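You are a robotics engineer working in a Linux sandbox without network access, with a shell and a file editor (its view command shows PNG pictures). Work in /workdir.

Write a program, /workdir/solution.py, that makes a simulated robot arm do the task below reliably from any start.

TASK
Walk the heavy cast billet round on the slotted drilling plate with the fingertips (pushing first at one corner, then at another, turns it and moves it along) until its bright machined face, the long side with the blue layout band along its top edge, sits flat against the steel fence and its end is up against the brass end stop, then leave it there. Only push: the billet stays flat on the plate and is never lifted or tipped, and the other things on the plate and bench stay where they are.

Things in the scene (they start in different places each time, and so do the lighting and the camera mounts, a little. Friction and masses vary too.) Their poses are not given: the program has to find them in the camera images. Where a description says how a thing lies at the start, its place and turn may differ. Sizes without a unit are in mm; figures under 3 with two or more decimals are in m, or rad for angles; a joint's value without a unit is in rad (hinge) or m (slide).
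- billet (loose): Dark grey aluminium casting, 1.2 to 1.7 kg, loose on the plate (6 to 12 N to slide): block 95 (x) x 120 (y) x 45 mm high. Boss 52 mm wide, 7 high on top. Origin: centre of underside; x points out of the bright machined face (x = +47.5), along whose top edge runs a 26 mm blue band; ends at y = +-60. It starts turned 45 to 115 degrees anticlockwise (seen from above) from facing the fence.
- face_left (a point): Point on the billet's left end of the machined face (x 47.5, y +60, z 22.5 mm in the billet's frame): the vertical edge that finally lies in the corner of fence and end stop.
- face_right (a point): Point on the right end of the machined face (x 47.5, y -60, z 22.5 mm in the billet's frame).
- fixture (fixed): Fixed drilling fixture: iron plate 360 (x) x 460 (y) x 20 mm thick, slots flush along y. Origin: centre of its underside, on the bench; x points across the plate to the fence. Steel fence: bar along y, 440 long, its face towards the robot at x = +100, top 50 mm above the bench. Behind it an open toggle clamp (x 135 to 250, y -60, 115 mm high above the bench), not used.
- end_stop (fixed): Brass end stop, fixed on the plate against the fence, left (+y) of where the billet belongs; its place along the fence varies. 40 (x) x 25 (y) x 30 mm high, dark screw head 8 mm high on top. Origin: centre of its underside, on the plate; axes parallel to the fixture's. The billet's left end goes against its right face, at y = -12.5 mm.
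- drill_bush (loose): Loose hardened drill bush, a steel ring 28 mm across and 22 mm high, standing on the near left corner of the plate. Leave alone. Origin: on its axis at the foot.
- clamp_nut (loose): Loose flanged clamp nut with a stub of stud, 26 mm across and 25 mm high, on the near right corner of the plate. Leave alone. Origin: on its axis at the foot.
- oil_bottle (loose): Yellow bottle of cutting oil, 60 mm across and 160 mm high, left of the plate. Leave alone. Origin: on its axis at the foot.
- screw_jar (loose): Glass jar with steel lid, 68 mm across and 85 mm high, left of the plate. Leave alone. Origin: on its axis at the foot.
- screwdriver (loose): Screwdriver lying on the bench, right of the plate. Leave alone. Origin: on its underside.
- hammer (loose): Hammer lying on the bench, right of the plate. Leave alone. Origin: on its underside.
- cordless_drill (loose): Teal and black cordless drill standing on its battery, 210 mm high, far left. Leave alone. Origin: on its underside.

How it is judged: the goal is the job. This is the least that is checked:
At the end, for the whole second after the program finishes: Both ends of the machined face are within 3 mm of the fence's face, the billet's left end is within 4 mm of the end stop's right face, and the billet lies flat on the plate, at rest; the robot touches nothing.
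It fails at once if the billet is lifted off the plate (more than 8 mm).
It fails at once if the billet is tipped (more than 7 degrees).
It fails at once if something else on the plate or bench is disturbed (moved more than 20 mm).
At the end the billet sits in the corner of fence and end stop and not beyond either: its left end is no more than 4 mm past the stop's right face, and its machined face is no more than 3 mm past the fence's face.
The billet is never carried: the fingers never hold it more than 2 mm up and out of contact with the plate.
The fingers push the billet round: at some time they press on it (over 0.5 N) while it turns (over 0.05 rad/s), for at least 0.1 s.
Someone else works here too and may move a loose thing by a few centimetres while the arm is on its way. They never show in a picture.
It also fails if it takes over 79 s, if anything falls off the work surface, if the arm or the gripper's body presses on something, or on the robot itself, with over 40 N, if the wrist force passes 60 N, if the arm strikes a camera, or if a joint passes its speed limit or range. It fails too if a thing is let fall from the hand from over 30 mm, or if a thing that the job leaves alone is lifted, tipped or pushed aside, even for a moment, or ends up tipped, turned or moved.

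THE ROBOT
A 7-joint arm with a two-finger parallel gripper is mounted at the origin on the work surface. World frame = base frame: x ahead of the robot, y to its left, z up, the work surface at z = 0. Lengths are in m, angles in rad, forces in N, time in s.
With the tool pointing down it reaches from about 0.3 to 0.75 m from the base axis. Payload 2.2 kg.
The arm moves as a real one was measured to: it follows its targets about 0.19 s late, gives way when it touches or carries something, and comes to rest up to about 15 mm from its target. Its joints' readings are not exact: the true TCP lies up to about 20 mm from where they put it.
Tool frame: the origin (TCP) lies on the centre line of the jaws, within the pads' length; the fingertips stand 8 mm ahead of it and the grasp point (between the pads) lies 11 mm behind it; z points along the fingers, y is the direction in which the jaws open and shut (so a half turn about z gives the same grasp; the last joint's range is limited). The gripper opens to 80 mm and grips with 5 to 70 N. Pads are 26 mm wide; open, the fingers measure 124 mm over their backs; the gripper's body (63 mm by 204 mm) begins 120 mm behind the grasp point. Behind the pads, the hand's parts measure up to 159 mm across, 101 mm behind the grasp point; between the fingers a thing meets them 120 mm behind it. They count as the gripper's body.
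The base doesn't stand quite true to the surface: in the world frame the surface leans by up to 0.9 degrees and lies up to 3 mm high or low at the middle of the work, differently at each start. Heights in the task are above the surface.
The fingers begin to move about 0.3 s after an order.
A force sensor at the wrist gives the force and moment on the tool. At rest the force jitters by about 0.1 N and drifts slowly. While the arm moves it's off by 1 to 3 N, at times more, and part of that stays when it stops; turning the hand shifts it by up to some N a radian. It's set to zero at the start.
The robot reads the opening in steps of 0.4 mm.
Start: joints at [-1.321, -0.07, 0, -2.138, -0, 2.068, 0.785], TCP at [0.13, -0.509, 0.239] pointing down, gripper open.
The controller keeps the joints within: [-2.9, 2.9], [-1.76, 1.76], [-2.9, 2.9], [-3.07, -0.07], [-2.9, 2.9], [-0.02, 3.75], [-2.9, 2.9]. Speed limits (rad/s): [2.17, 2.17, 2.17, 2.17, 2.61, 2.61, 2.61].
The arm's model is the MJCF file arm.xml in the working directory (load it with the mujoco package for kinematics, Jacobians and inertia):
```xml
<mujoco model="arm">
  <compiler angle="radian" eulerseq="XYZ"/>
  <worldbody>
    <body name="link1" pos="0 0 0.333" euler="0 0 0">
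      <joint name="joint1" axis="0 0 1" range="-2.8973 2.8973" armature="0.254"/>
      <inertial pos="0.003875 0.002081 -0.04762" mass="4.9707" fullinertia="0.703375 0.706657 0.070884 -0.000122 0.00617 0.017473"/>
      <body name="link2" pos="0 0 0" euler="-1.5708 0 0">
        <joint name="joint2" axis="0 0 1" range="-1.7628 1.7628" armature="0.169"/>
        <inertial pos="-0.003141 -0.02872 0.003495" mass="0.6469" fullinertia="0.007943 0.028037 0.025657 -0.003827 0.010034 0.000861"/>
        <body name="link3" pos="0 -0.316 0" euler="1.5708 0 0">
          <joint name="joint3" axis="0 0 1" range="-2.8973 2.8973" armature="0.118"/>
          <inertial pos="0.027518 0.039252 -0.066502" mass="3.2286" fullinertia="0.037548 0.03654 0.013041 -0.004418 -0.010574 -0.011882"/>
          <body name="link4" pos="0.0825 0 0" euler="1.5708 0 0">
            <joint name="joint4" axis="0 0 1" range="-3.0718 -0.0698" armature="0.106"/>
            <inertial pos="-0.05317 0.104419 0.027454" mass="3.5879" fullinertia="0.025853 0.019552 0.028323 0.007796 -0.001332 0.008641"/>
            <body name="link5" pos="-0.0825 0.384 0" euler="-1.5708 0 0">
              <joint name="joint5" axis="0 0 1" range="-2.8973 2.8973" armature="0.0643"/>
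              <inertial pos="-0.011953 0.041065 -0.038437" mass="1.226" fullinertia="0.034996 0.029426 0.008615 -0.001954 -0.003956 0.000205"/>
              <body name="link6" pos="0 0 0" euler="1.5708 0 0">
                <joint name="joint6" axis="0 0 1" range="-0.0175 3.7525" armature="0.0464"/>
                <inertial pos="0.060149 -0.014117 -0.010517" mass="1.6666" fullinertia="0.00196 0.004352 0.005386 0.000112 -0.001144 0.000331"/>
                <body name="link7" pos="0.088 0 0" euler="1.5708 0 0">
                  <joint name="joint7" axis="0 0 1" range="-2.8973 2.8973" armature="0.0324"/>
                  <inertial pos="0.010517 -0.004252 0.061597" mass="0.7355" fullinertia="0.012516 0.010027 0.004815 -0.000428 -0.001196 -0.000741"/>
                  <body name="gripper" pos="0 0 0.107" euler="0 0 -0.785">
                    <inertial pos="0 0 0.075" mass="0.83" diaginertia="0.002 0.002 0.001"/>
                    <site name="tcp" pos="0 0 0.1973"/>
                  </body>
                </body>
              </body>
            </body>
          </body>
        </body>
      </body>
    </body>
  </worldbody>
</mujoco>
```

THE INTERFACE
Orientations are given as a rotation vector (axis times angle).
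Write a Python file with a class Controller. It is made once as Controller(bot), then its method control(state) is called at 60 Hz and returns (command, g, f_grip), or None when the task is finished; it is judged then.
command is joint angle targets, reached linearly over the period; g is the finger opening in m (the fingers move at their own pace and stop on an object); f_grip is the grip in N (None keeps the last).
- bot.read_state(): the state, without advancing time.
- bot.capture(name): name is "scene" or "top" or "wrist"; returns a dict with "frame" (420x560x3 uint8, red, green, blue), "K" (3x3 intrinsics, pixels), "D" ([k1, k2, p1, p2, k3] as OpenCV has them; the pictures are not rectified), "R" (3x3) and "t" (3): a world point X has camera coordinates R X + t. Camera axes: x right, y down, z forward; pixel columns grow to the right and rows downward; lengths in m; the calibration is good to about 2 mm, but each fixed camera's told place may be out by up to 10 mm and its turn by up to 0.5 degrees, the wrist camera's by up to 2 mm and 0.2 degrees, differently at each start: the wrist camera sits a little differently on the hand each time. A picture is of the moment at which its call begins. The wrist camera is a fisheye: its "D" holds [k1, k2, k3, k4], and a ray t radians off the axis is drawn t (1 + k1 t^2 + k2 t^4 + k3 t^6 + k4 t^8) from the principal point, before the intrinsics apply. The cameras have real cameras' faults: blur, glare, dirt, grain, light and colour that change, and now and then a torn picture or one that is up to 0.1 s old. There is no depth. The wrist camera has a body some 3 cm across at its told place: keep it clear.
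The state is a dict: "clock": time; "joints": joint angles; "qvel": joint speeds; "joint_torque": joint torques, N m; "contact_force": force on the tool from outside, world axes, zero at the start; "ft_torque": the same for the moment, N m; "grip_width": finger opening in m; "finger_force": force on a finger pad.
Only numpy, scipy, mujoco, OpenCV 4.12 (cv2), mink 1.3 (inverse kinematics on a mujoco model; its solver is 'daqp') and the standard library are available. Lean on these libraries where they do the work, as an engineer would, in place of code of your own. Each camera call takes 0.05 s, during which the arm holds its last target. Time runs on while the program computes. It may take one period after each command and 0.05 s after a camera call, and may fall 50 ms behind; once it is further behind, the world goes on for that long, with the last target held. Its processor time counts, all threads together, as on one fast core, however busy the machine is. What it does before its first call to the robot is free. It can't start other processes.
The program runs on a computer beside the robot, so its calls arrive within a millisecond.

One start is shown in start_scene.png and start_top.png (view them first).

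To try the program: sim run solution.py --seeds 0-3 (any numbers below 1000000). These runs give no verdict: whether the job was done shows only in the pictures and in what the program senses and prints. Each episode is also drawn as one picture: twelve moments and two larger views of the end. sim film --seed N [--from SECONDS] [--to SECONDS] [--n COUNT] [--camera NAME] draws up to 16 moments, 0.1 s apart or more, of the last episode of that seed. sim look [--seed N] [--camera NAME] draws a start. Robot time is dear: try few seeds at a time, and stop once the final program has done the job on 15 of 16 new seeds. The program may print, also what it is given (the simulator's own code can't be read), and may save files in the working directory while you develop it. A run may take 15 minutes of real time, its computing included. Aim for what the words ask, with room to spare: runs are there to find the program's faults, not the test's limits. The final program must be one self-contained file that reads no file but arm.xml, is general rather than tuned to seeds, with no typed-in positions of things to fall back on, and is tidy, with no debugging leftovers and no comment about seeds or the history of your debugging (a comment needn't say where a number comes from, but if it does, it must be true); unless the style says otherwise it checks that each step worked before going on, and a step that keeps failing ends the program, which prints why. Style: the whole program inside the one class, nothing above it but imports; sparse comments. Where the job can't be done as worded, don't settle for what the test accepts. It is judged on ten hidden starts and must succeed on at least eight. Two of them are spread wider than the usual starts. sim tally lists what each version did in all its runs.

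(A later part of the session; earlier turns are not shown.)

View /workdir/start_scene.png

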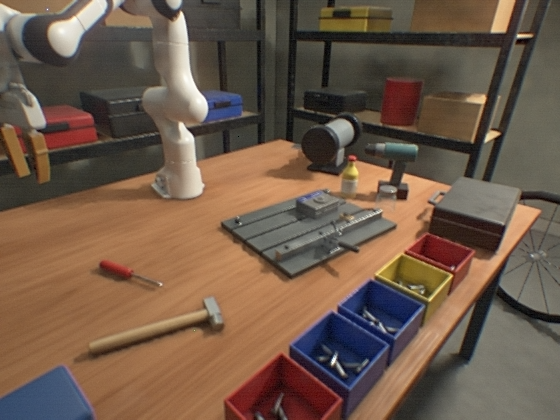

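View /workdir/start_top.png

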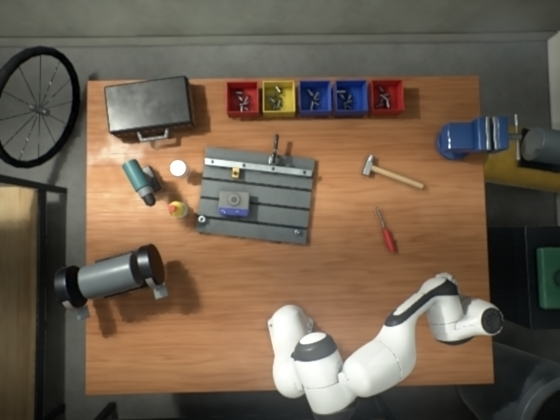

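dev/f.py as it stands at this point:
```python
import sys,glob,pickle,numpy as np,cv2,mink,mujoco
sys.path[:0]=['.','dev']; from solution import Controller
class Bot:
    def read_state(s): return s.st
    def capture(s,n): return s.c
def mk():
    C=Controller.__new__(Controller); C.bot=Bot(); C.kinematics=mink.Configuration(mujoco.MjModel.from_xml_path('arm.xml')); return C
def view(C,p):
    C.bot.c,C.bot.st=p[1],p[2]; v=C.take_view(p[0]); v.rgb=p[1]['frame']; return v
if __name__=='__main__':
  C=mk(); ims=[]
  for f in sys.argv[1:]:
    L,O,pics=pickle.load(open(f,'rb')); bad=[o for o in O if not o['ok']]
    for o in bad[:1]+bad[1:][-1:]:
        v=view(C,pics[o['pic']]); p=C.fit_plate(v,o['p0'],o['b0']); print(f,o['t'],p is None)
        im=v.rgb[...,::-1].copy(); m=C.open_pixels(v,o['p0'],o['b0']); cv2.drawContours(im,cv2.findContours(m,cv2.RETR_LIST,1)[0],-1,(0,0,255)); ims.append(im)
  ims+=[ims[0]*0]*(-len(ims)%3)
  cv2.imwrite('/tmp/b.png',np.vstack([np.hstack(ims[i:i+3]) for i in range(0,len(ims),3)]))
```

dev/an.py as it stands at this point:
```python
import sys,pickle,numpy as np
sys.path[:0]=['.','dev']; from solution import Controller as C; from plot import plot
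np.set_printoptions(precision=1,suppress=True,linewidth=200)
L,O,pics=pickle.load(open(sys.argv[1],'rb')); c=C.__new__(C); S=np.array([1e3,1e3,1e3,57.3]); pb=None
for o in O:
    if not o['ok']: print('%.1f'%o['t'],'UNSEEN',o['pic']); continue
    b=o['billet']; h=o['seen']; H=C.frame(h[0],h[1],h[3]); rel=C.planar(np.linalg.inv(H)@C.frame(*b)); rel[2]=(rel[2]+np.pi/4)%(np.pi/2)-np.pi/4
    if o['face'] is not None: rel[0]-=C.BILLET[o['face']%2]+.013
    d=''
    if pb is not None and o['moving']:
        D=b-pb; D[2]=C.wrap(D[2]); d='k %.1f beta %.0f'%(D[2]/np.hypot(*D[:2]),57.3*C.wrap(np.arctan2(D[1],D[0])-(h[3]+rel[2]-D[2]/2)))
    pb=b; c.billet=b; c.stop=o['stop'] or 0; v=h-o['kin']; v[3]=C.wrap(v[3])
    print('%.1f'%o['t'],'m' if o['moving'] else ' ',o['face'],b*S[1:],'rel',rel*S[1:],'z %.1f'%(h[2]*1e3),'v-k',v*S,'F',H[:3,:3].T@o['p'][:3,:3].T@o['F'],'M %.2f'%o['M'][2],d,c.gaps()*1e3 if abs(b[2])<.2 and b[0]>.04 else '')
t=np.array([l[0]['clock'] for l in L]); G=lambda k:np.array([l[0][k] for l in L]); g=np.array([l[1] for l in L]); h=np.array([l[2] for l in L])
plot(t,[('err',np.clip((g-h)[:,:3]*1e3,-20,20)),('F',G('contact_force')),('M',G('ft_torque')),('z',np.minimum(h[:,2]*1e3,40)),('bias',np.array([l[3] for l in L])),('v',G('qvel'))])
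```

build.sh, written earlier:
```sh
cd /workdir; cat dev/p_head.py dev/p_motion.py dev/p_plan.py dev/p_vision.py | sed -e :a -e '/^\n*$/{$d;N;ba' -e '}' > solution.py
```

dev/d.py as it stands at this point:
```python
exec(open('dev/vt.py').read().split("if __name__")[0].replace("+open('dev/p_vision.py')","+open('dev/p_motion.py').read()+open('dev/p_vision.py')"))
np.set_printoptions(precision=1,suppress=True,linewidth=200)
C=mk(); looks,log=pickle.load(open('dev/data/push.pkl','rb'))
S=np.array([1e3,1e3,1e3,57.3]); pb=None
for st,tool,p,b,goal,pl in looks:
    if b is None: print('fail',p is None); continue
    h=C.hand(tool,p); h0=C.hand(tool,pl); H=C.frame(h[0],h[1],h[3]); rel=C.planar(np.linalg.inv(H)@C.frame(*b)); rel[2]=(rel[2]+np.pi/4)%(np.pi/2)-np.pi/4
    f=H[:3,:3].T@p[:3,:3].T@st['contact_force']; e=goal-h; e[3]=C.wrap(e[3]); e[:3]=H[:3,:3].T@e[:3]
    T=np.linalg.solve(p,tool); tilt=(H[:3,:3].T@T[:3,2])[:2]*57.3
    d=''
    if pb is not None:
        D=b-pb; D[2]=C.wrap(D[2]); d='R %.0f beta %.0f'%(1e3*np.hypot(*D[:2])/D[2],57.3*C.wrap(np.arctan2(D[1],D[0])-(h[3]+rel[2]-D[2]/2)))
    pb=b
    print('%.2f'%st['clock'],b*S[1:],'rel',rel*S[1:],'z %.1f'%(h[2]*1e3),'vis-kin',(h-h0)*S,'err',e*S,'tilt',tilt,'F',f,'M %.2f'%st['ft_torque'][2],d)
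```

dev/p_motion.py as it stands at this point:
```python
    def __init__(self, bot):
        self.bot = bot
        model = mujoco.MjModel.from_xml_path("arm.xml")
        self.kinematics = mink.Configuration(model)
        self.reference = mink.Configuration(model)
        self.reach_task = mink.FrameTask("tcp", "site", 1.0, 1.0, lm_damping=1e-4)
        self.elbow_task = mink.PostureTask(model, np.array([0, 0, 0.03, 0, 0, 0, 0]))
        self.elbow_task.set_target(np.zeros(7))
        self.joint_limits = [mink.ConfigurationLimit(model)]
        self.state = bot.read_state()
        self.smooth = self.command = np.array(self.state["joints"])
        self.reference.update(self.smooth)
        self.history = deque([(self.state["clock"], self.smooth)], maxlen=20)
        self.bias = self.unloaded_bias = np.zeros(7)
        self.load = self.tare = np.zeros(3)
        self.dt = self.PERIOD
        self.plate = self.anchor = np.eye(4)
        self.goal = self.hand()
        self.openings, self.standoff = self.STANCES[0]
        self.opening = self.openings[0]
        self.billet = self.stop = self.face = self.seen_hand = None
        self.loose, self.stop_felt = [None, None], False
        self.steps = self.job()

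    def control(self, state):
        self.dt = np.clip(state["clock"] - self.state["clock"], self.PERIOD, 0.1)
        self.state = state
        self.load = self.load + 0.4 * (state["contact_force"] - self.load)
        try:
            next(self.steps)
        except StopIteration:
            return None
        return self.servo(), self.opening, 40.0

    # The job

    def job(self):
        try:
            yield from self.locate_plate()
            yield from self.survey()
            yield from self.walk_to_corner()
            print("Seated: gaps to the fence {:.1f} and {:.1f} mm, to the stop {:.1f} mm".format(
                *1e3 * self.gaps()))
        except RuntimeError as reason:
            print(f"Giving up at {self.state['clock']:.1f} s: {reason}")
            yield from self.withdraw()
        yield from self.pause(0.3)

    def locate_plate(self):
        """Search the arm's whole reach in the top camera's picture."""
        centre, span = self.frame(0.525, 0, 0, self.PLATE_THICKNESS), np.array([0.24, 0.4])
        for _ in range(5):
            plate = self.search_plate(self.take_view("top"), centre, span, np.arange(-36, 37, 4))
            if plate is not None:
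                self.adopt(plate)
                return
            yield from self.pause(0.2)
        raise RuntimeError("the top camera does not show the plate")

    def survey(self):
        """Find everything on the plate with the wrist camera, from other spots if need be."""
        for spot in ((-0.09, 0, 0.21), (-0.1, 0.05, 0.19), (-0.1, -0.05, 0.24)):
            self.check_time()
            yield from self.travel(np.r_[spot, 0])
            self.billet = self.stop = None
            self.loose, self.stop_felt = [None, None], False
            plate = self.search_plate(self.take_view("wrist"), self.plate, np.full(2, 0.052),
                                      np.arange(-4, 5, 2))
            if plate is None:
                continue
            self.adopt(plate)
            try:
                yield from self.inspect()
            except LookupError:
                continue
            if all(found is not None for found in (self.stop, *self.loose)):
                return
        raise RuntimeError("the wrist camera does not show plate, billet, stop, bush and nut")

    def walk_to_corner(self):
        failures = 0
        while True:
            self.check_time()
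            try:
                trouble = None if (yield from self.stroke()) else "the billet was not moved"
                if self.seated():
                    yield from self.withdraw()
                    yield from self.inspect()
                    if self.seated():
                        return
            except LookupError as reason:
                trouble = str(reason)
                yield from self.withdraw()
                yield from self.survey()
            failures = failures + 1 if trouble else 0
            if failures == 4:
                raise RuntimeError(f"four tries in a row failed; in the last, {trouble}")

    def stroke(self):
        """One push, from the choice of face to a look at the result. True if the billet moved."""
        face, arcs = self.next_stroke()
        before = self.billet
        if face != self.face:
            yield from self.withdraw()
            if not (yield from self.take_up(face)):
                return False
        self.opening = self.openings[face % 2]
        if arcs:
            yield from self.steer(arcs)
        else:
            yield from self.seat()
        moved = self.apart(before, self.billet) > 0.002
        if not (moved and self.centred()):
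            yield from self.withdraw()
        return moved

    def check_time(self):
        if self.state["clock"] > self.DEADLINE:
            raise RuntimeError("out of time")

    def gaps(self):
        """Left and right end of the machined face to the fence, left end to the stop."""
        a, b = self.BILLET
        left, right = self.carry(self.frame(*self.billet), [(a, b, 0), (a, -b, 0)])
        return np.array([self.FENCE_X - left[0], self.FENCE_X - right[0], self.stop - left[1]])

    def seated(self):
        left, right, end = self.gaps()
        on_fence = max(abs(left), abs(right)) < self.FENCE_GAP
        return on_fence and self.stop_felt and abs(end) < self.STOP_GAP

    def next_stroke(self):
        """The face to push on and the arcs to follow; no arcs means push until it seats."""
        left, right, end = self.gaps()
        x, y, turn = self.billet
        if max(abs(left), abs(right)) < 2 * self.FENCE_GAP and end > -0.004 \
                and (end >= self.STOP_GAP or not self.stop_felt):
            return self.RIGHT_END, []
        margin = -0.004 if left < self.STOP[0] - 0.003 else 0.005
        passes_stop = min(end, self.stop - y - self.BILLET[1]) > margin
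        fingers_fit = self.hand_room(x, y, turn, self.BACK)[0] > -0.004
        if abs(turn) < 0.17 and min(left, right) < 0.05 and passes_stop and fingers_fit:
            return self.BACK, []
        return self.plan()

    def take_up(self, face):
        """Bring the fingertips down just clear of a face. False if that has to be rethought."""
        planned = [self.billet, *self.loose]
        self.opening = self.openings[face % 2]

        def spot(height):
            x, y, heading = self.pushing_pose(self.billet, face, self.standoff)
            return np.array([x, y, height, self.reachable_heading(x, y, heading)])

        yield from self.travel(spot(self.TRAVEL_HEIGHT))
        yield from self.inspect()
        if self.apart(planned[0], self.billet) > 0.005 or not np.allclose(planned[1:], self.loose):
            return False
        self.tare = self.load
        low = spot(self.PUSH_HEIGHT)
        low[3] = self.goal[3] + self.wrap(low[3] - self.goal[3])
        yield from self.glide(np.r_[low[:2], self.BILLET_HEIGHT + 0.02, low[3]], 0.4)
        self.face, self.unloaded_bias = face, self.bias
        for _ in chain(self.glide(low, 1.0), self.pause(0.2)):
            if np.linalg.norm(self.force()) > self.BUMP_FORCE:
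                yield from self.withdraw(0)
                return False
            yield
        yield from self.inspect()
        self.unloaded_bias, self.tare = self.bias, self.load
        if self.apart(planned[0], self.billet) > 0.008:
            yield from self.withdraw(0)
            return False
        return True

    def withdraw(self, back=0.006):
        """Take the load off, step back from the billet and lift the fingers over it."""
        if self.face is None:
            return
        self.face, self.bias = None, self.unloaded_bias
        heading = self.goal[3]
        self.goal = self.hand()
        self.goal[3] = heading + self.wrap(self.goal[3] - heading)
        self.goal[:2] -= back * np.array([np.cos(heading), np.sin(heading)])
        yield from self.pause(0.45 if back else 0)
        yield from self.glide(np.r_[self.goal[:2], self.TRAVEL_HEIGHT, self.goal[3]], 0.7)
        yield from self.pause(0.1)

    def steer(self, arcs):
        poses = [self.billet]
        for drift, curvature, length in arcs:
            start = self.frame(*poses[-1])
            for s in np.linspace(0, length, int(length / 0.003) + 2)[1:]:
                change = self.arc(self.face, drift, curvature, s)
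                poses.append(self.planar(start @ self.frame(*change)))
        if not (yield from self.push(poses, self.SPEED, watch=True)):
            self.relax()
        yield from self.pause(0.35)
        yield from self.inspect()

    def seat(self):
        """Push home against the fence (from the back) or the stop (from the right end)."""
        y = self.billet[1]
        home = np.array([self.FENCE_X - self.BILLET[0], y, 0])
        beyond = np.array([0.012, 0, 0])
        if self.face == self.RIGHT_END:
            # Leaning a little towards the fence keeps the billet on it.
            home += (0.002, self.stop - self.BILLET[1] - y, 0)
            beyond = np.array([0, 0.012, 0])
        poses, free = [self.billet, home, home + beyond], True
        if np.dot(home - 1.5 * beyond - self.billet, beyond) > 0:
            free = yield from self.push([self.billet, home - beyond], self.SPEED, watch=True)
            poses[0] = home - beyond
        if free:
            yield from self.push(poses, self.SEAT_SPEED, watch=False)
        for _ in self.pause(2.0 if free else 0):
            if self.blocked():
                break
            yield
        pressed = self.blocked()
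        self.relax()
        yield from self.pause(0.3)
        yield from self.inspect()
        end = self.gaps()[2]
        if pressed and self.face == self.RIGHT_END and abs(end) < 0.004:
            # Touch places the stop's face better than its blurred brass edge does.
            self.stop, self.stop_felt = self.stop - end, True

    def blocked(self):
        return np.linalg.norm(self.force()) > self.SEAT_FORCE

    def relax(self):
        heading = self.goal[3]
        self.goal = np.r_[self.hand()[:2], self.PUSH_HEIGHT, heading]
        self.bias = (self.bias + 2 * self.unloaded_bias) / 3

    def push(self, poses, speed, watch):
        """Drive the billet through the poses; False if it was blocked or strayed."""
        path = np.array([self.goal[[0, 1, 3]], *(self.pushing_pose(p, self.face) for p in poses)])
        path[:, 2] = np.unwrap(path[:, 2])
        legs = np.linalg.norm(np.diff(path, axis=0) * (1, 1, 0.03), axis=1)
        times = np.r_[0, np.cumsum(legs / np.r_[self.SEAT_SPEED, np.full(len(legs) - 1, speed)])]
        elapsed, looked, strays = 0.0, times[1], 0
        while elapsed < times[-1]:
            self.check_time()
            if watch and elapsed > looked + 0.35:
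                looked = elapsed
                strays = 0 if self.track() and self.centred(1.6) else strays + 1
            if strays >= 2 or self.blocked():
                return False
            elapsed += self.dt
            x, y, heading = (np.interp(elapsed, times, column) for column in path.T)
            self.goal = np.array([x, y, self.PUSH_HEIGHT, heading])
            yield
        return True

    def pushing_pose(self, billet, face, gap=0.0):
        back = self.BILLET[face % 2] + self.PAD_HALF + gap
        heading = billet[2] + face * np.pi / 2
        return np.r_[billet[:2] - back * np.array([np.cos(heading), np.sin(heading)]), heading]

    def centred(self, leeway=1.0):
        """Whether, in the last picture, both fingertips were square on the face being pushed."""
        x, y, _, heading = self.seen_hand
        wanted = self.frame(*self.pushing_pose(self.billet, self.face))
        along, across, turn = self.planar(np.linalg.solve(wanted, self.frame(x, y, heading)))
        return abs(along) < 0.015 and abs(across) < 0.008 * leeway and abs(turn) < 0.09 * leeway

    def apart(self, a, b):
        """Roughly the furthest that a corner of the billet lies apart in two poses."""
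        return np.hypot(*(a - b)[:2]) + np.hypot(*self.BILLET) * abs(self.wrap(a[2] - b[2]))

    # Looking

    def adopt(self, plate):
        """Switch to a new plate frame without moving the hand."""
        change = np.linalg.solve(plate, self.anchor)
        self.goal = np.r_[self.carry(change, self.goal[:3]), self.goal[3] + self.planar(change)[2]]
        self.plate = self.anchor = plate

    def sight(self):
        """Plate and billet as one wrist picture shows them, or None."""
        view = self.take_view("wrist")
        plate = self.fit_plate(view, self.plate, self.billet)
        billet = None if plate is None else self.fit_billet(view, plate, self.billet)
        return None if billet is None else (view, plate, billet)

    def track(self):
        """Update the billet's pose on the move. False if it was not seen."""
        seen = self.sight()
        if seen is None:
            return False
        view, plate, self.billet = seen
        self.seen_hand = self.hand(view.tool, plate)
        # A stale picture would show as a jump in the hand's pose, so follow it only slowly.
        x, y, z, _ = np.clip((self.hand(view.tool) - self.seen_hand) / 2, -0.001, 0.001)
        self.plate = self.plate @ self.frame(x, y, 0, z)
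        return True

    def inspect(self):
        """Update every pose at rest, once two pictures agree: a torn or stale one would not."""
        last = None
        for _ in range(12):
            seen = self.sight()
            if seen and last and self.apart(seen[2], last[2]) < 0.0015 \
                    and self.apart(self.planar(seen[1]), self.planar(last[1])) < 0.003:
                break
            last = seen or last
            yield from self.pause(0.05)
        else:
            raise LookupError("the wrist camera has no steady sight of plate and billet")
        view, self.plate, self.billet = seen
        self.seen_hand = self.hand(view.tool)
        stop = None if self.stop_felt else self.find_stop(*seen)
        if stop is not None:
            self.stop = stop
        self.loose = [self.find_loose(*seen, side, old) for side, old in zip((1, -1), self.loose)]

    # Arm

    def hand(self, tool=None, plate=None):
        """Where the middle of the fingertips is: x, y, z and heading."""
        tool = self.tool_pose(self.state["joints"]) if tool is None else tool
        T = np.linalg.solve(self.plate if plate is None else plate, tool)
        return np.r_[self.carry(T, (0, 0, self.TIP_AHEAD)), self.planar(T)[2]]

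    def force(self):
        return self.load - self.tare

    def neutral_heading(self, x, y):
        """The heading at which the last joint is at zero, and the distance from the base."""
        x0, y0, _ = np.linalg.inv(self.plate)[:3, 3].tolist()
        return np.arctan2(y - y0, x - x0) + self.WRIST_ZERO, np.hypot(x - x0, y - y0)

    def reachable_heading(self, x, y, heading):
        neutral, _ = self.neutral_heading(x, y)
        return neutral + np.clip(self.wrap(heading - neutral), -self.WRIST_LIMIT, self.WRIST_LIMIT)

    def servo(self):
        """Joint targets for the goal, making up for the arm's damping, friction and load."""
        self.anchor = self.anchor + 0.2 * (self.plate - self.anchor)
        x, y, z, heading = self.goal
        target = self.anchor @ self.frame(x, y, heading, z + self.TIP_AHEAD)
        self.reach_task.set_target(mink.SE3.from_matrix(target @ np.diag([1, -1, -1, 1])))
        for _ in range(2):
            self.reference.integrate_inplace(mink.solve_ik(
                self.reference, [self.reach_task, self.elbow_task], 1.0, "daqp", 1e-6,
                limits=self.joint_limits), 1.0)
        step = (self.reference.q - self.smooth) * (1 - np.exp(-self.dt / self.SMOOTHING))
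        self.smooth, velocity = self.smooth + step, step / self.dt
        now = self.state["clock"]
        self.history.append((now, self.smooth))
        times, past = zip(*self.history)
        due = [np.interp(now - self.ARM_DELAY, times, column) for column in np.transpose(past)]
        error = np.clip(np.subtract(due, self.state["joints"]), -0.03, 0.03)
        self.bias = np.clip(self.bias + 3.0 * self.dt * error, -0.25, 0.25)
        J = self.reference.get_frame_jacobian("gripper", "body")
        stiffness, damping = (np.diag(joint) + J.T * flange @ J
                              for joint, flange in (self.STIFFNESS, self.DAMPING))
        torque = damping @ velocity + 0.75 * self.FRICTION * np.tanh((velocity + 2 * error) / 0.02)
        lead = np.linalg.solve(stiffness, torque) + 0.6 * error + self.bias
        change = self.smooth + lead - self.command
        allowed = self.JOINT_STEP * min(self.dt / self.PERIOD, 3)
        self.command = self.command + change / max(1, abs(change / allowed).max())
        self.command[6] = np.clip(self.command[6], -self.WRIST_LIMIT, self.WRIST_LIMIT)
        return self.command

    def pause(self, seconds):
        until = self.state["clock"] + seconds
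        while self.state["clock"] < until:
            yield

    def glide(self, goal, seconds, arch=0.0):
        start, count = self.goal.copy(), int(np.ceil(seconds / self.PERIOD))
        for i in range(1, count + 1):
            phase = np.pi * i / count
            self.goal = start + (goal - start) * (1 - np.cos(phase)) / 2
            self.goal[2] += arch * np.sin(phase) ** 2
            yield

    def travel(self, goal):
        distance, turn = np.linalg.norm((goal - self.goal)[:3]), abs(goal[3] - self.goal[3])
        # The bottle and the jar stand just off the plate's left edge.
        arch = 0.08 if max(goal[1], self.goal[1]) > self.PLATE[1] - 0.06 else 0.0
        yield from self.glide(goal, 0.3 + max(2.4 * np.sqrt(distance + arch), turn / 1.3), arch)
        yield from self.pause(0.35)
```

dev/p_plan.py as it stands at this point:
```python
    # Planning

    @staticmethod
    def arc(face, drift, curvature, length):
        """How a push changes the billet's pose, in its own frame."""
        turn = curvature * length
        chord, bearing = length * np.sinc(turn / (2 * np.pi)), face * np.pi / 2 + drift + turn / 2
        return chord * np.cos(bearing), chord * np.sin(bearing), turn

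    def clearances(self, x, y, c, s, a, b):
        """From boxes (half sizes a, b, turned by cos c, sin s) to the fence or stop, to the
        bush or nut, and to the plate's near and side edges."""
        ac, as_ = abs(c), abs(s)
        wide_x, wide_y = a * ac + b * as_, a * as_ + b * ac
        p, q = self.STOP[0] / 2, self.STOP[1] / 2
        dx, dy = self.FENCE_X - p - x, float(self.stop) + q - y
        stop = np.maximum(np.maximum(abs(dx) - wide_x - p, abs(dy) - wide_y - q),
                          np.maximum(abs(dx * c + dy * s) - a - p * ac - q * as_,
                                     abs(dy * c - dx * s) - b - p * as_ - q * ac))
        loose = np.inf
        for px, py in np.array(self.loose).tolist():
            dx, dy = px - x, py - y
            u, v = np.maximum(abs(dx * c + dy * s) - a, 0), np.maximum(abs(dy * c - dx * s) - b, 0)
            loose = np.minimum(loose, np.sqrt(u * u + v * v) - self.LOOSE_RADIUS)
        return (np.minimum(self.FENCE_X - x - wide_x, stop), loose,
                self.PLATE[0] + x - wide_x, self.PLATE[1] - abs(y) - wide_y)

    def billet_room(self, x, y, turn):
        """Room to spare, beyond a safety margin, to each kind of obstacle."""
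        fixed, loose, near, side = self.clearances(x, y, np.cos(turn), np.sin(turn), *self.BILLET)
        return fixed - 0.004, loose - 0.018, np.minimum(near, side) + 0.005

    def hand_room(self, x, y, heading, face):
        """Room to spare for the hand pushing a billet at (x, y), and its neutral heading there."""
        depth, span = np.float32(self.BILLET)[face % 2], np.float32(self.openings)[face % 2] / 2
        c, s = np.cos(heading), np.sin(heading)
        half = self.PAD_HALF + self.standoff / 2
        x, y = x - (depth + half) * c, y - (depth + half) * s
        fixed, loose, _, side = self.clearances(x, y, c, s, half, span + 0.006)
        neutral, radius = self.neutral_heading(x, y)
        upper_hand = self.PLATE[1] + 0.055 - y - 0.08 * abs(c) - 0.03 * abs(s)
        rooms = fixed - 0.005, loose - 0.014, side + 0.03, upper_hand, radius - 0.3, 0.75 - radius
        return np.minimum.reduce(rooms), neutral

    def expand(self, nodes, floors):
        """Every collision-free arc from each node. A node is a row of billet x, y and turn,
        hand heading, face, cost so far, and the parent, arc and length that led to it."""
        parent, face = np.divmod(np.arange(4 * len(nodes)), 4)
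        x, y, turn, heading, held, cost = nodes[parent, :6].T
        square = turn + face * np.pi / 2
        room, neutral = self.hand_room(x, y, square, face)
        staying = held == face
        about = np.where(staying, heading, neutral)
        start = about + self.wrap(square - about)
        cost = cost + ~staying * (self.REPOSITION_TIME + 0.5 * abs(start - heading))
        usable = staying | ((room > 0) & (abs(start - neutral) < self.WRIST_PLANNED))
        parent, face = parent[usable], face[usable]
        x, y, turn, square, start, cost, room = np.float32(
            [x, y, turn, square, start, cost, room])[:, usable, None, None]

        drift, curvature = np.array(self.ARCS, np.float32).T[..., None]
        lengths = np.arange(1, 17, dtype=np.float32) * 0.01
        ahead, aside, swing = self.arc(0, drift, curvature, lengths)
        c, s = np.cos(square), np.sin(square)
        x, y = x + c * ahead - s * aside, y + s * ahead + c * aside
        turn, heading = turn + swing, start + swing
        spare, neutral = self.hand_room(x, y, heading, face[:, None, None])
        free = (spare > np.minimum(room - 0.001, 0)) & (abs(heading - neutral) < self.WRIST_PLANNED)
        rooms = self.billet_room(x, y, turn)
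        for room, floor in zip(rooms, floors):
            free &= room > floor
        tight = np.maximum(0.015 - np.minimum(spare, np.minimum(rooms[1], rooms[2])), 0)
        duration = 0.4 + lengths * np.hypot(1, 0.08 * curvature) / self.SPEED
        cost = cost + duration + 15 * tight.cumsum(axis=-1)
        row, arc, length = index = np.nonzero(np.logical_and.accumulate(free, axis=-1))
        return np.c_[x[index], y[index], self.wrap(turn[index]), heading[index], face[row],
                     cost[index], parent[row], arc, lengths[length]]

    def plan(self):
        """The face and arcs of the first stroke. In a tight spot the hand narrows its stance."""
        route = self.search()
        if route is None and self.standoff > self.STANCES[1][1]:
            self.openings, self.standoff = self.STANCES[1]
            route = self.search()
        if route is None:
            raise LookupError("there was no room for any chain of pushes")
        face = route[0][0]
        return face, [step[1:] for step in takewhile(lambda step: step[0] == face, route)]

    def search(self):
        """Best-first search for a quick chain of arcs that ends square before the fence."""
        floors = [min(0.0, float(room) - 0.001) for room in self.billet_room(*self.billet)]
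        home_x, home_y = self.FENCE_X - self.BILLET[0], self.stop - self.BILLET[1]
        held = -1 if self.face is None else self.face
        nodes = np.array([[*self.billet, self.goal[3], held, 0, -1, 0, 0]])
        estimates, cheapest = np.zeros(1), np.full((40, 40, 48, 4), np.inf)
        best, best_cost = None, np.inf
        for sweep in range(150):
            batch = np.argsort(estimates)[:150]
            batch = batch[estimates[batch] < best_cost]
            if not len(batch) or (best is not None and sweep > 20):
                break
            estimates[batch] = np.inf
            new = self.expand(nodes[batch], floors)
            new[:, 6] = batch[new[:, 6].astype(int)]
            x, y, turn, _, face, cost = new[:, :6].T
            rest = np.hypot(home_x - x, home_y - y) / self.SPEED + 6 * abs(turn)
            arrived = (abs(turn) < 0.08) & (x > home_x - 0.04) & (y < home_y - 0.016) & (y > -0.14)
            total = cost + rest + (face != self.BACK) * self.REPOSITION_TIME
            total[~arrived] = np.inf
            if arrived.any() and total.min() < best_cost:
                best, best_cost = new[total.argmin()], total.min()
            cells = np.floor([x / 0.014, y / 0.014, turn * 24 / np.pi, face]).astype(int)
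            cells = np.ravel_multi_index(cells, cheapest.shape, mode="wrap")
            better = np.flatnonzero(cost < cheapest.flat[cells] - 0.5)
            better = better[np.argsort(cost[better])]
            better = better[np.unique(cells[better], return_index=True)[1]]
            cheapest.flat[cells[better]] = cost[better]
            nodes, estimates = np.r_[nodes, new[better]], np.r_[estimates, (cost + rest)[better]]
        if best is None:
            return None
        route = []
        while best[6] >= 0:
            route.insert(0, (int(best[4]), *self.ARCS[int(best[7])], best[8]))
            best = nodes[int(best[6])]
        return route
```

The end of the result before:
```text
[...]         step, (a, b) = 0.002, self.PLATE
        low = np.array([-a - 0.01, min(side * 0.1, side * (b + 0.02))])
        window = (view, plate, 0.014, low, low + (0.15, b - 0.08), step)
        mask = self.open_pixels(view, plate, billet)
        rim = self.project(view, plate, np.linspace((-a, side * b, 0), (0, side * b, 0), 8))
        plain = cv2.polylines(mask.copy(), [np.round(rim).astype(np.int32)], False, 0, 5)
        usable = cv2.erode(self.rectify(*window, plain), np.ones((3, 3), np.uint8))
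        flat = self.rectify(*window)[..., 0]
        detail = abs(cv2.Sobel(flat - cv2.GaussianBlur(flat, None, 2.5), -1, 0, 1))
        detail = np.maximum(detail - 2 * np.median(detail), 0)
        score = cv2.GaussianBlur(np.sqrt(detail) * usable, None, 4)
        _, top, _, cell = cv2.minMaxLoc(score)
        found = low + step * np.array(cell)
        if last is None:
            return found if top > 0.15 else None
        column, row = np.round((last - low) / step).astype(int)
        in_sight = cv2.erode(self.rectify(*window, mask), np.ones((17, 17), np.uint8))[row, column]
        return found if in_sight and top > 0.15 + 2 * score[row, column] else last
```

```bash
cd /workdir; python - <<'E'
s=open('dev/p_motion.py').read()
a="        if stop is not None:\n            self.stop = stop\n"; assert a in s
s=s.replace(a,"        if stop is not None and (self.stop is None or abs(stop - self.stop) < 0.008):\n            self.stop = stop\n")
open('dev/p_motion.py','w').write(s)
s=open('dev/p_plan.py').read()
s=s.replace("        upper_hand = self","        # The wide parts above the fingers must stay short of the bottle, left of the plate.\n        upper_hand = self")
open('dev/p_plan.py','w').write(s)
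E
sh dev/build.sh; rm -f dev/old/*; mv dev/data/run_* dev/old; sim run dev/logged.py --seeds 117,120,123,136 | grep -v drawn
```

```text
seed 117: ran (30.52 s, 0.06 s of it while the program computed)
  peaks (forces smoothed over 0.04 s; joint_speed as a share of its limit): {'wrist_N': 19.18, 'joint_speed': 0.68}
  printed:
    2.7 [-101.6  -84.5  -81.9] [135.5 254.3 185. ] 1 [[0.0, 4.0, 0.08], [-0.24, 19.0, 0.06]]
    12.2 [ 13.5 -15.3   2.3] [41.5 36.6 14.9] 0 []
    20.0 [ 52.  -14.3  -0.3] [ 0.2  0.8 16.1] 1 []
    Seated: gaps to the fence 0.1 and 0.5 mm, to the stop -0.1 mm
    dev/data/run_19955791845.pkl stop 61.5 [array([-156.,  200.]), array([-132., -194.])] unseen 0 of 37
seed 120: ran (23.5 s, 0.62 s of it while the program computed)
  peaks (forces smoothed over 0.04 s; joint_speed as a share of its limit): {'wrist_N': 1.79, 'joint_speed': 0.66}
  printed:
    2.8 [ -36.8 -123.6 -104.9] [ 91.  207.  268.4] 2 [[-0.24, 19.0, 0.08]]
    7.6 [ -36.2 -123.3 -104.8] [ 90.3 206.3 268.4] 2 [[-0.24, 19.0, 0.08]]
    12.3 [ -36.2 -123.2 -104.8] [ 90.3 206.3 268.1] 2 [[-0.24, 19.0, 0.08]]
    17.1 [ -36.  -123.3 -104.9] [ 90.2 206.2 268.2] 2 [[-0.24, 19.0, 0.08]]
    Giving up at 21.9 s: four tries in a row failed; in the last, the wrist camera has no steady sight of plate and billet
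    dev/data/run_19960418979.pkl stop 83.8 [array([-140.,  178.]), array([-130., -198.])] unseen 51 of 62
seed 123: ran (33.9 s, 0.07 s of it while the program computed)
  peaks (forces smoothed over 0.04 s; joint_speed as a share of its limit): {'wrist_N': 18.82, 'joint_speed': 0.67}
  printed:
    2.5 [-82.1 -51.4   5.7] [140.8 129.   73.8] 0 [[0.22, 0.0, 0.09], [0.12, -10.0, 0.01]]
    9.4 [ 15.4 -22.9  -0. ] [37.1 37.1 49.6] 0 []
    11.9 [ 52.1 -24.6   0.4] [ 0.9  0.  51. ] 1 []
    25.1 [51.8 38.4  0.4] [1.1 0.3 5.3] 1 []
    Seated: gaps to the fence 0.4 and 0.1 mm, to the stop 0.2 mm
    dev/data/run_19959732677.pkl stop 102.3 [array([-128.,  184.]), array([-118., -194.])] unseen 0 of 36
seed 136: ran (30.47 s, 0.23 s of it while the program computed)
  peaks (forces smoothed over 0.04 s; joint_speed as a share of its limit): {'wrist_N': 19.01, 'joint_speed': 0.69}
  printed:
    5.0 [-19.1  56.5  33.9] [113.1  46.2 -54.6] 3 [[0.0, -4.0, 0.05], [0.24, -19.0, 0.02]]
    11.6 [11.  -7.1  0.1] [41.7 41.4 25.2] 0 []
    19.6 [52.9 -6.2  0.1] [-0.4 -0.5 24.5] 1 []
    Seated: gaps to the fence -0.6 and 0.9 mm, to the stop 0.2 mm
    dev/data/run_19959245782.pkl stop 78.3 [array([-132.,  198.]), array([-128., -190.])] unseen 12 of 43
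4 run
```

```bash
cd /workdir; python dev/f.py dev/data/run_19960418979.pkl dev/data/run_19959245782.pkl; python dev/an.py dev/data/run_19959245782.pkl | tail -12;  python dev/an.py dev/data/run_19959732677.pkl | tail -24
```

View /tmp/b.png

View /tmp/a.png

```text
dev/data/run_19960418979.pkl 2.5833 False
dev/data/run_19960418979.pkl 19.9 False
dev/data/run_19959245782.pkl 2.8333 False
dev/data/run_19959245782.pkl 4.8333 False
17.3 m 0 [18.  -6.9  0.2] rel [ 1.9 -0.1  0.2] z 22.2 v-k [-0.3  0.7  0.6 -0. ] F [-3.3  0.6 -0.3] M -0.00 k 0.1 beta 1 
17.6 m 0 [35.6 -6.5 -0.2] rel [2.  0.  0.1] z 21.8 v-k [-0.2  0.8  0.4  0. ] F [-2.5 -0.4  0.1] M 0.00 k -0.3 beta 1 
19.5   0 [52.8 -6.  -0. ] rel [ 1.4  0.1 -0. ] z 21.6 v-k [-0.2  1.1  0.5  0. ] F [-6.7  1.8  1.4] M 0.04  [-0.3 -0.3 24.4]
19.6   0 [52.9 -6.2  0.1] rel [1.5 0.  0.1] z 21.6 v-k [-0.1  1.   0.5  0. ] F [-6.5  1.8  1.4] M 0.03  [-0.4 -0.5 24.5]
22.7   None [53.  -5.8 -0.1] rel [80.2  5.3 -0.7] z 79.8 v-k [ 5.2  4.8  0.5 -0. ] F [ 0.   0.3 -0.1] M -0.00  [-0.6 -0.4 24.2]
22.8   None [53.  -5.7 -0.1] rel [80.2  5.4 -0.7] z 79.9 v-k [5.2 4.9 0.5 0. ] F [ 0.1  0.2 -0.1] M -0.00  [-0.5 -0.4 24.2]
24.4   1 [53.  -4.5  0.1] rel [10.9  1.4  0.2] z 21.0 v-k [ 1.1 -0.2  0.4 -0. ] F [ 0.  -0.1  0.1] M 0.01  [-0.4 -0.5 22.3]
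24.5   1 [53.  -4.5  0.1] rel [10.9  1.3  0.2] z 21.0 v-k [ 1.  -0.3  0.5 -0. ] F [ 0.1 -0.   0.1] M 0.02  [-0.4 -0.6 22.2]
27.4   1 [52.1 18.5 -0.3] rel [ 1.6  1.6 -0. ] z 21.1 v-k [-1.  -1.2 -0.7 -0.1] F [-5.3  0.4 -0.3] M -0.09  [ 0.1  0.7 -0.5]
27.5   1 [52.1 18.5 -0.3] rel [ 1.7  1.5 -0. ] z 21.0 v-k [-1.  -1.2 -0.7 -0.1] F [-5.2  0.3 -0.3] M -0.10  [ 0.1  0.7 -0.5]
28.7   None [52.5 18.3 -0.4] rel [79.1 -0.6 -0.4] z 90.4 v-k [-1.   0.9  0.4  0.1] F [-0.1  0.1  1.6] M -0.00  [-0.4  0.4  0.3]
28.8   None [52.4 18.6 -0.7] rel [79.5 -1.  -0.6] z 88.9 v-k [-1.1  0.9  0.4  0. ] F [-0.2 -0.1  1.1] M -0.01  [-0.6  0.9  0.2]
8.8 m 0 [  6.9 -24.2   4.6] rel [ 0.5 -1.7  0.3] z 22.6 v-k [-0.5  0.7  0.5  0.1] F [-1.8 -0.2 -0.1] M 0.03 k -1.0 beta 12 
9.3   0 [ 15.4 -22.9  -0. ] rel [ 0.5 -2.   0.3] z 22.7 v-k [-0.4 -0.   0.3  0.1] F [-1.4 -0.  -0.1] M 0.04  
9.4   0 [ 15.4 -22.9  -0. ] rel [ 0.5 -2.1  0.3] z 22.7 v-k [-0.4 -0.   0.3  0.1] F [-1.4  0.  -0.1] M 0.05  
9.8 m 0 [ 22.4 -24.6   0.2] rel [ 0.7 -1.9  0.2] z 22.6 v-k [-0.1  0.3  0.   0. ] F [-1.9  1.4 -0.1] M 0.04 k 0.6 beta -14 
11.8   0 [ 52.1 -24.6   0.4] rel [ 0.3 -2.3  0.4] z 21.8 v-k [-0.2  0.9  0.6  0. ] F [-5.2 -0.4  1.7] M -0.07  [ 0.8  0.  51.1]
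11.9   0 [ 52.1 -24.6   0.4] rel [ 0.3 -2.3  0.5] z 21.8 v-k [-0.2  0.9  0.6  0. ] F [-4.9 -0.4  1.5] M -0.03  [ 0.9  0.  51. ]
15.0   None [ 52.2 -24.6   0.1] rel [80.3  3.9 -0.9] z 81.4 v-k [4.1 4.5 2.1 0. ] F [-0.5 -0.4 -0.3] M -0.02  [ 0.5  0.2 51.2]
15.1   None [ 52.2 -24.4   0.2] rel [80.2  3.9 -0.8] z 81.5 v-k [4.2 4.7 2.2 0. ] F [-0.5 -0.5 -0.2] M -0.01  [ 0.5  0.1 51. ]
16.8   1 [ 52.3 -23.5   0.4] rel [11.5  1.3  0.2] z 20.3 v-k [ 1.2 -0.9  0.   0. ] F [0.2 0.  0.2] M -0.00  [ 0.7 -0.3 49.9]
16.8   1 [ 52.2 -23.4   0.5] rel [12.   1.5  0.2] z 20.1 v-k [ 1.2 -1.1 -0.2  0. ] F [ 0.2 -0.   0.2] M -0.02  [ 0.8 -0.2 49.7]
17.7 m 1 [ 52.  -18.4   0.6] rel [1.5 0.5 0.4] z 22.6 v-k [-0.7 -0.5 -0.3 -0.1] F [-3.3 -0.4  0.7] M -0.00 k 0.3 beta 2 [ 1.1 -0.1 44.6]
18.0 m 1 [52.   3.3  0.5] rel [1.4 0.5 0.3] z 22.2 v-k [-1.1  0.3 -0.5 -0.1] F [-2.   0.4  0.8] M 0.00 k -0.0 beta -1 [ 1.1 -0.  23. ]
21.8   1 [52.  38.7  0.3] rel [0.5 0.9 0.3] z 21.3 v-k [-1.8 -0.8 -0.5 -0.1] F [-2.1  0.1  0.1] M 0.01  [  0.9   0.2 -12.2]
21.9   1 [51.9 38.8  0.4] rel [0.5 1.  0.4] z 21.3 v-k [-1.8 -0.7 -0.5 -0.1] F [-2.1  0.1  0.1] M 0.03  [  0.9   0.2 -12.4]
25.0   None [51.7 38.4  0.5] rel [149.4  40.6   0.8] z 203.2 v-k [ 2.8  1.4 -4.2  0.1] F [-0.4  0.2 -0.2] M -0.00  [  1.2   0.3 -98.7]
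25.1   None [51.8 38.4  0.4] rel [148.8  40.8   0.7] z 203.4 v-k [ 2.4  1.5 -3.8  0.1] F [-0.3  0.1 -0.2] M -0.02  [  1.1   0.3 -98.7]
27.0   None [51.8 38.   0.1] rel [77.4  6.7 -0.6] z 84.1 v-k [ 4.7  3.   4.1 -0.1] F [-0.3 -0.3 -0. ] M -0.02  [0.8 0.6 5.8]
27.1   None [51.8 38.   0.1] rel [77.2  6.4 -0.6] z 85.1 v-k [ 4.7  3.   4.2 -0.1] F [-0.2 -0.2  0.1] M -0.01  [0.8 0.6 5.9]
28.7   1 [51.9 38.5  0.4] rel [6.5 2.3 0.2] z 20.3 v-k [ 1.3 -0.1 -0.   0. ] F [ 0.1  0.1 -0.1] M -0.01  [1.  0.2 4.9]
28.8   1 [51.9 38.5  0.3] rel [6.5 2.3 0.2] z 20.4 v-k [ 1.3 -0.1 -0.   0. ] F [ 0.2  0.1 -0.1] M -0.00  [0.9 0.2 4.9]
30.9   1 [52.4 42.3  0.1] rel [-0.1  0.2  0.3] z 22.3 v-k [-0.5 -1.  -0.2 -0. ] F [-5.   0.6  0.4] M 0.04  [ 0.2 -0.   1.3]
30.9   1 [52.4 42.2  0.1] rel [-0.2  0.2  0.3] z 22.3 v-k [-0.5 -1.  -0.2 -0. ] F [-5.   0.6  0.3] M 0.03  [ 0.2 -0.   1.3]
32.2   None [52.3 42.2  0. ] rel [77.4  0.1 -0.1] z 89.9 v-k [-0.9  1.3  0.1  0. ] F [0.3 0.3 1.3] M -0.01  [0.2 0.2 0.1]
32.2   None [52.3 42.   0.1] rel [77.3 -0.2  0. ] z 89.9 v-k [-0.9  1.2  0.1  0. ] F [ 0.2 -0.1  1.3] M -0.01  [0.4 0.1 0.2]
```

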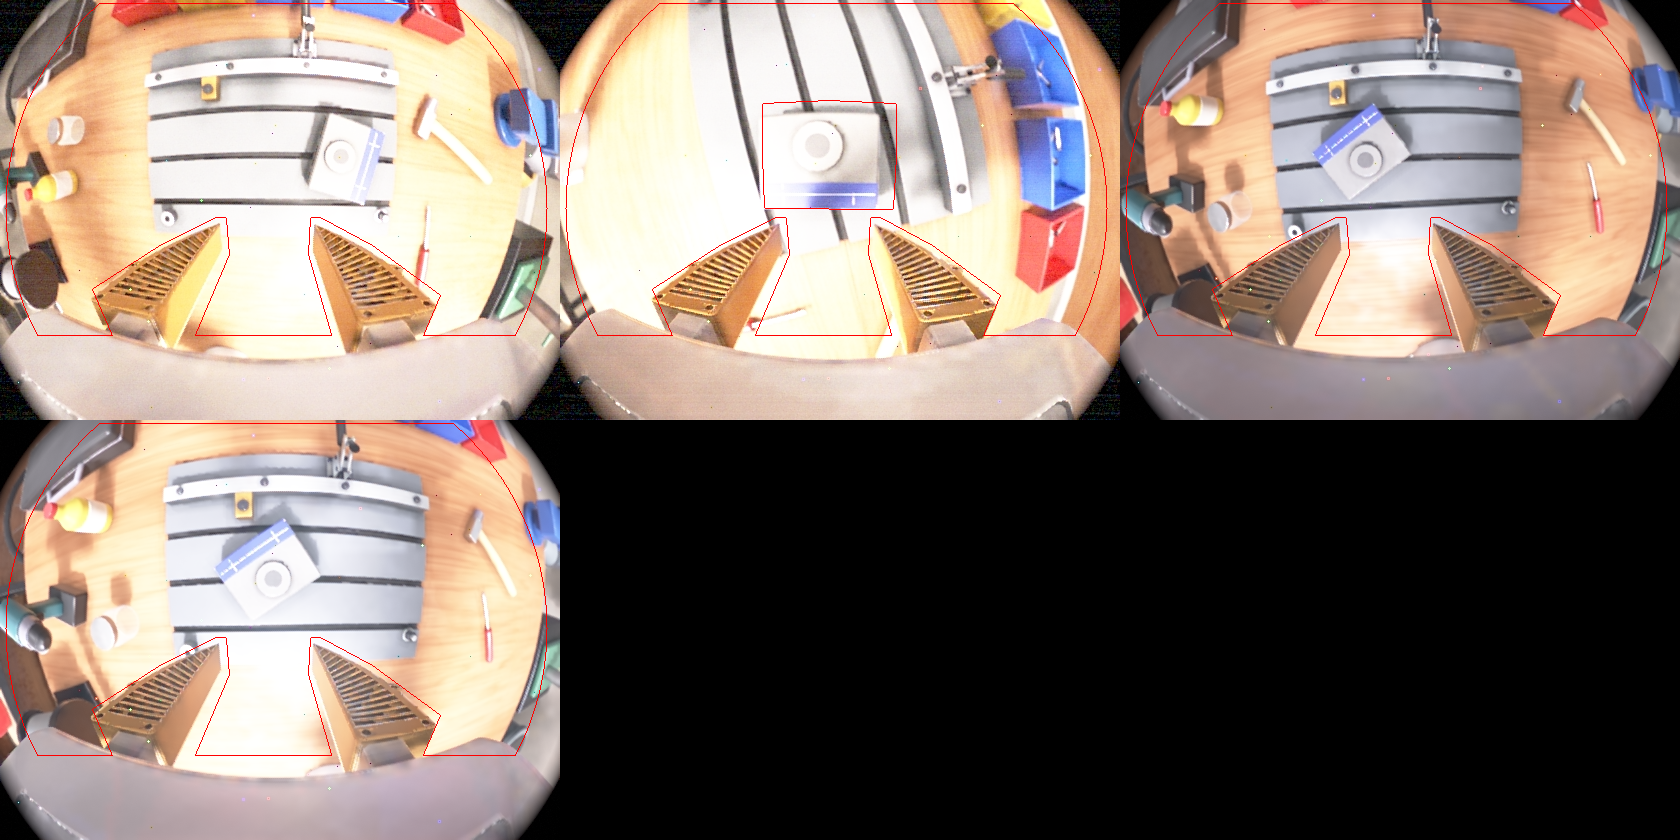

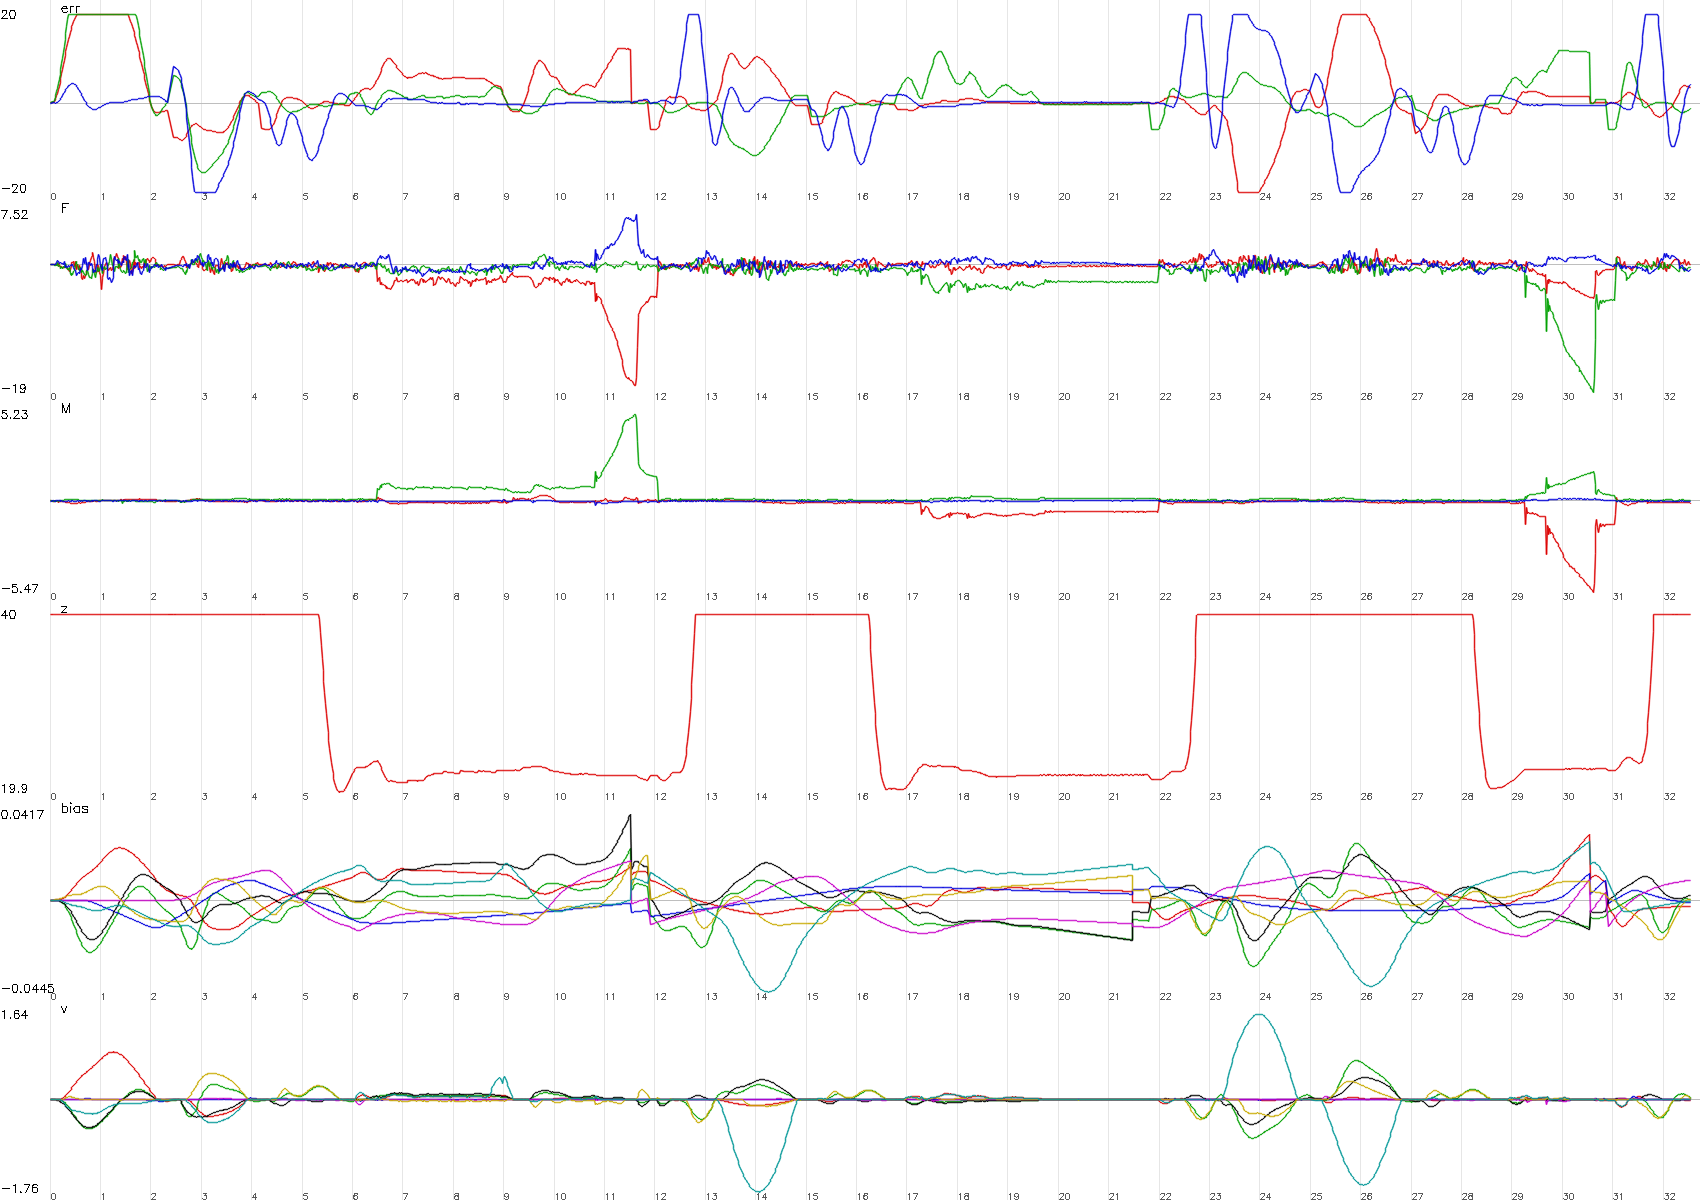

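```bash
cd /workdir; cat > dev/c2.py <<'E'
import sys; sys.path.insert(0,'dev'); from f import *
np.set_printoptions(precision=2,suppress=True,linewidth=200)
C=mk(); L,O,pics=pickle.load(open('dev/data/run_19959732677.pkl','rb')); ims=[]
for o in O:
    if o['moving']: continue
    v=view(C,pics[o['pic']]); s=C.find_stop(v,o['p'],o['billet']); print(round(o['t'],1),s,np.linalg.inv(v.camera@o['p'])[:3,3])
o=O[1]; v=view(C,pics[o['pic']])
r=C.rectify(v,o['p'],.03,(.064,.07),(.096,.15),.001); print(-np.percentile(r[...,1],30,axis=1)); print(-r[...,1].mean(1))
v.image=v.rgb[...,::-1].copy(); cv2.imwrite('/tmp/a.png',C.rectify(v,o['p'],.03,(.03,.05),(.14,.18),.00025))
E
python dev/c2.py
```

View /tmp/a.png

```text
2.3 0.08674149218201635 [-0.01  0.01  0.38]
2.5 0.08674209594726562 [-0.01  0.01  0.38]
4.1 None [-0.07 -0.06  0.26]
4.2 None [-0.07 -0.06  0.27]
5.9 None [-0.08 -0.06  0.21]
5.9 None [-0.08 -0.06  0.21]
9.3 None [ 0.03 -0.03  0.21]
9.4 None [ 0.03 -0.03  0.21]
11.8 None [ 0.07 -0.03  0.21]
11.9 None [ 0.06 -0.03  0.21]
15.0 None [ 0.06 -0.03  0.27]
15.1 None [ 0.06 -0.03  0.27]
16.8 None [ 0.06 -0.03  0.21]
16.8 None [ 0.06 -0.03  0.21]
21.8 0.1046112720295787 [0.06 0.04 0.21]
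21.9 0.10475848457217218 [0.06 0.04 0.21]
25.0 0.10427776201069355 [-0.02 -0.01  0.39]
25.1 0.10398065027594569 [-0.02 -0.01  0.39]
27.0 0.10333043105900289 [0.06 0.03 0.27]
27.1 0.10366804037988187 [0.06 0.03 0.27]
28.7 None [0.06 0.03 0.21]
28.8 None [0.06 0.03 0.21]
30.9 0.10450585568742829 [0.06 0.05 0.21]
30.9 0.10455459721758964 [0.06 0.05 0.21]
32.2 0.10387712115049363 [0.06 0.04 0.27]
32.2 0.10376382923126223 [0.06 0.04 0.27]
[-0.01 -0.01 -0.01 -0.01 -0.01 -0.01 -0.01 -0.01 -0.   -0.    0.    0.01  0.01  0.01  0.01  0.01  0.02  0.02  0.02  0.03  0.03  0.03  0.04  0.05  0.06  0.08  0.1   0.13  0.17  0.19  0.23  0.29  0.33
  0.36  0.36  0.35  0.35  0.31  0.26  0.25  0.17  0.12  0.1   0.09  0.08  0.08  0.08  0.08  0.08  0.07  0.07  0.07  0.07  0.1   0.12  0.14  0.15  0.16  0.16  0.13  0.07  0.05  0.03 -0.01 -0.02 -0.03
 -0.03 -0.03 -0.03 -0.03 -0.03 -0.03 -0.03 -0.03 -0.03 -0.03 -0.03 -0.03 -0.03 -0.03 -0.04]
[-0.02 -0.02 -0.02 -0.02 -0.02 -0.02 -0.02 -0.01 -0.01 -0.01 -0.01 -0.01 -0.01 -0.   -0.    0.    0.01  0.01  0.02  0.02  0.02  0.02  0.03  0.04  0.06  0.07  0.1   0.12  0.15  0.18  0.21  0.27  0.32
  0.3   0.27  0.25  0.24  0.23  0.21  0.2   0.17  0.13  0.11  0.09  0.08  0.07  0.06  0.06  0.06  0.06  0.06  0.06  0.07  0.09  0.11  0.12  0.13  0.15  0.15  0.1   0.06  0.04  0.01 -0.02 -0.03 -0.03
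 -0.03 -0.03 -0.03 -0.03 -0.04 -0.04 -0.04 -0.04 -0.04 -0.04 -0.04 -0.04 -0.04 -0.04 -0.04]
```

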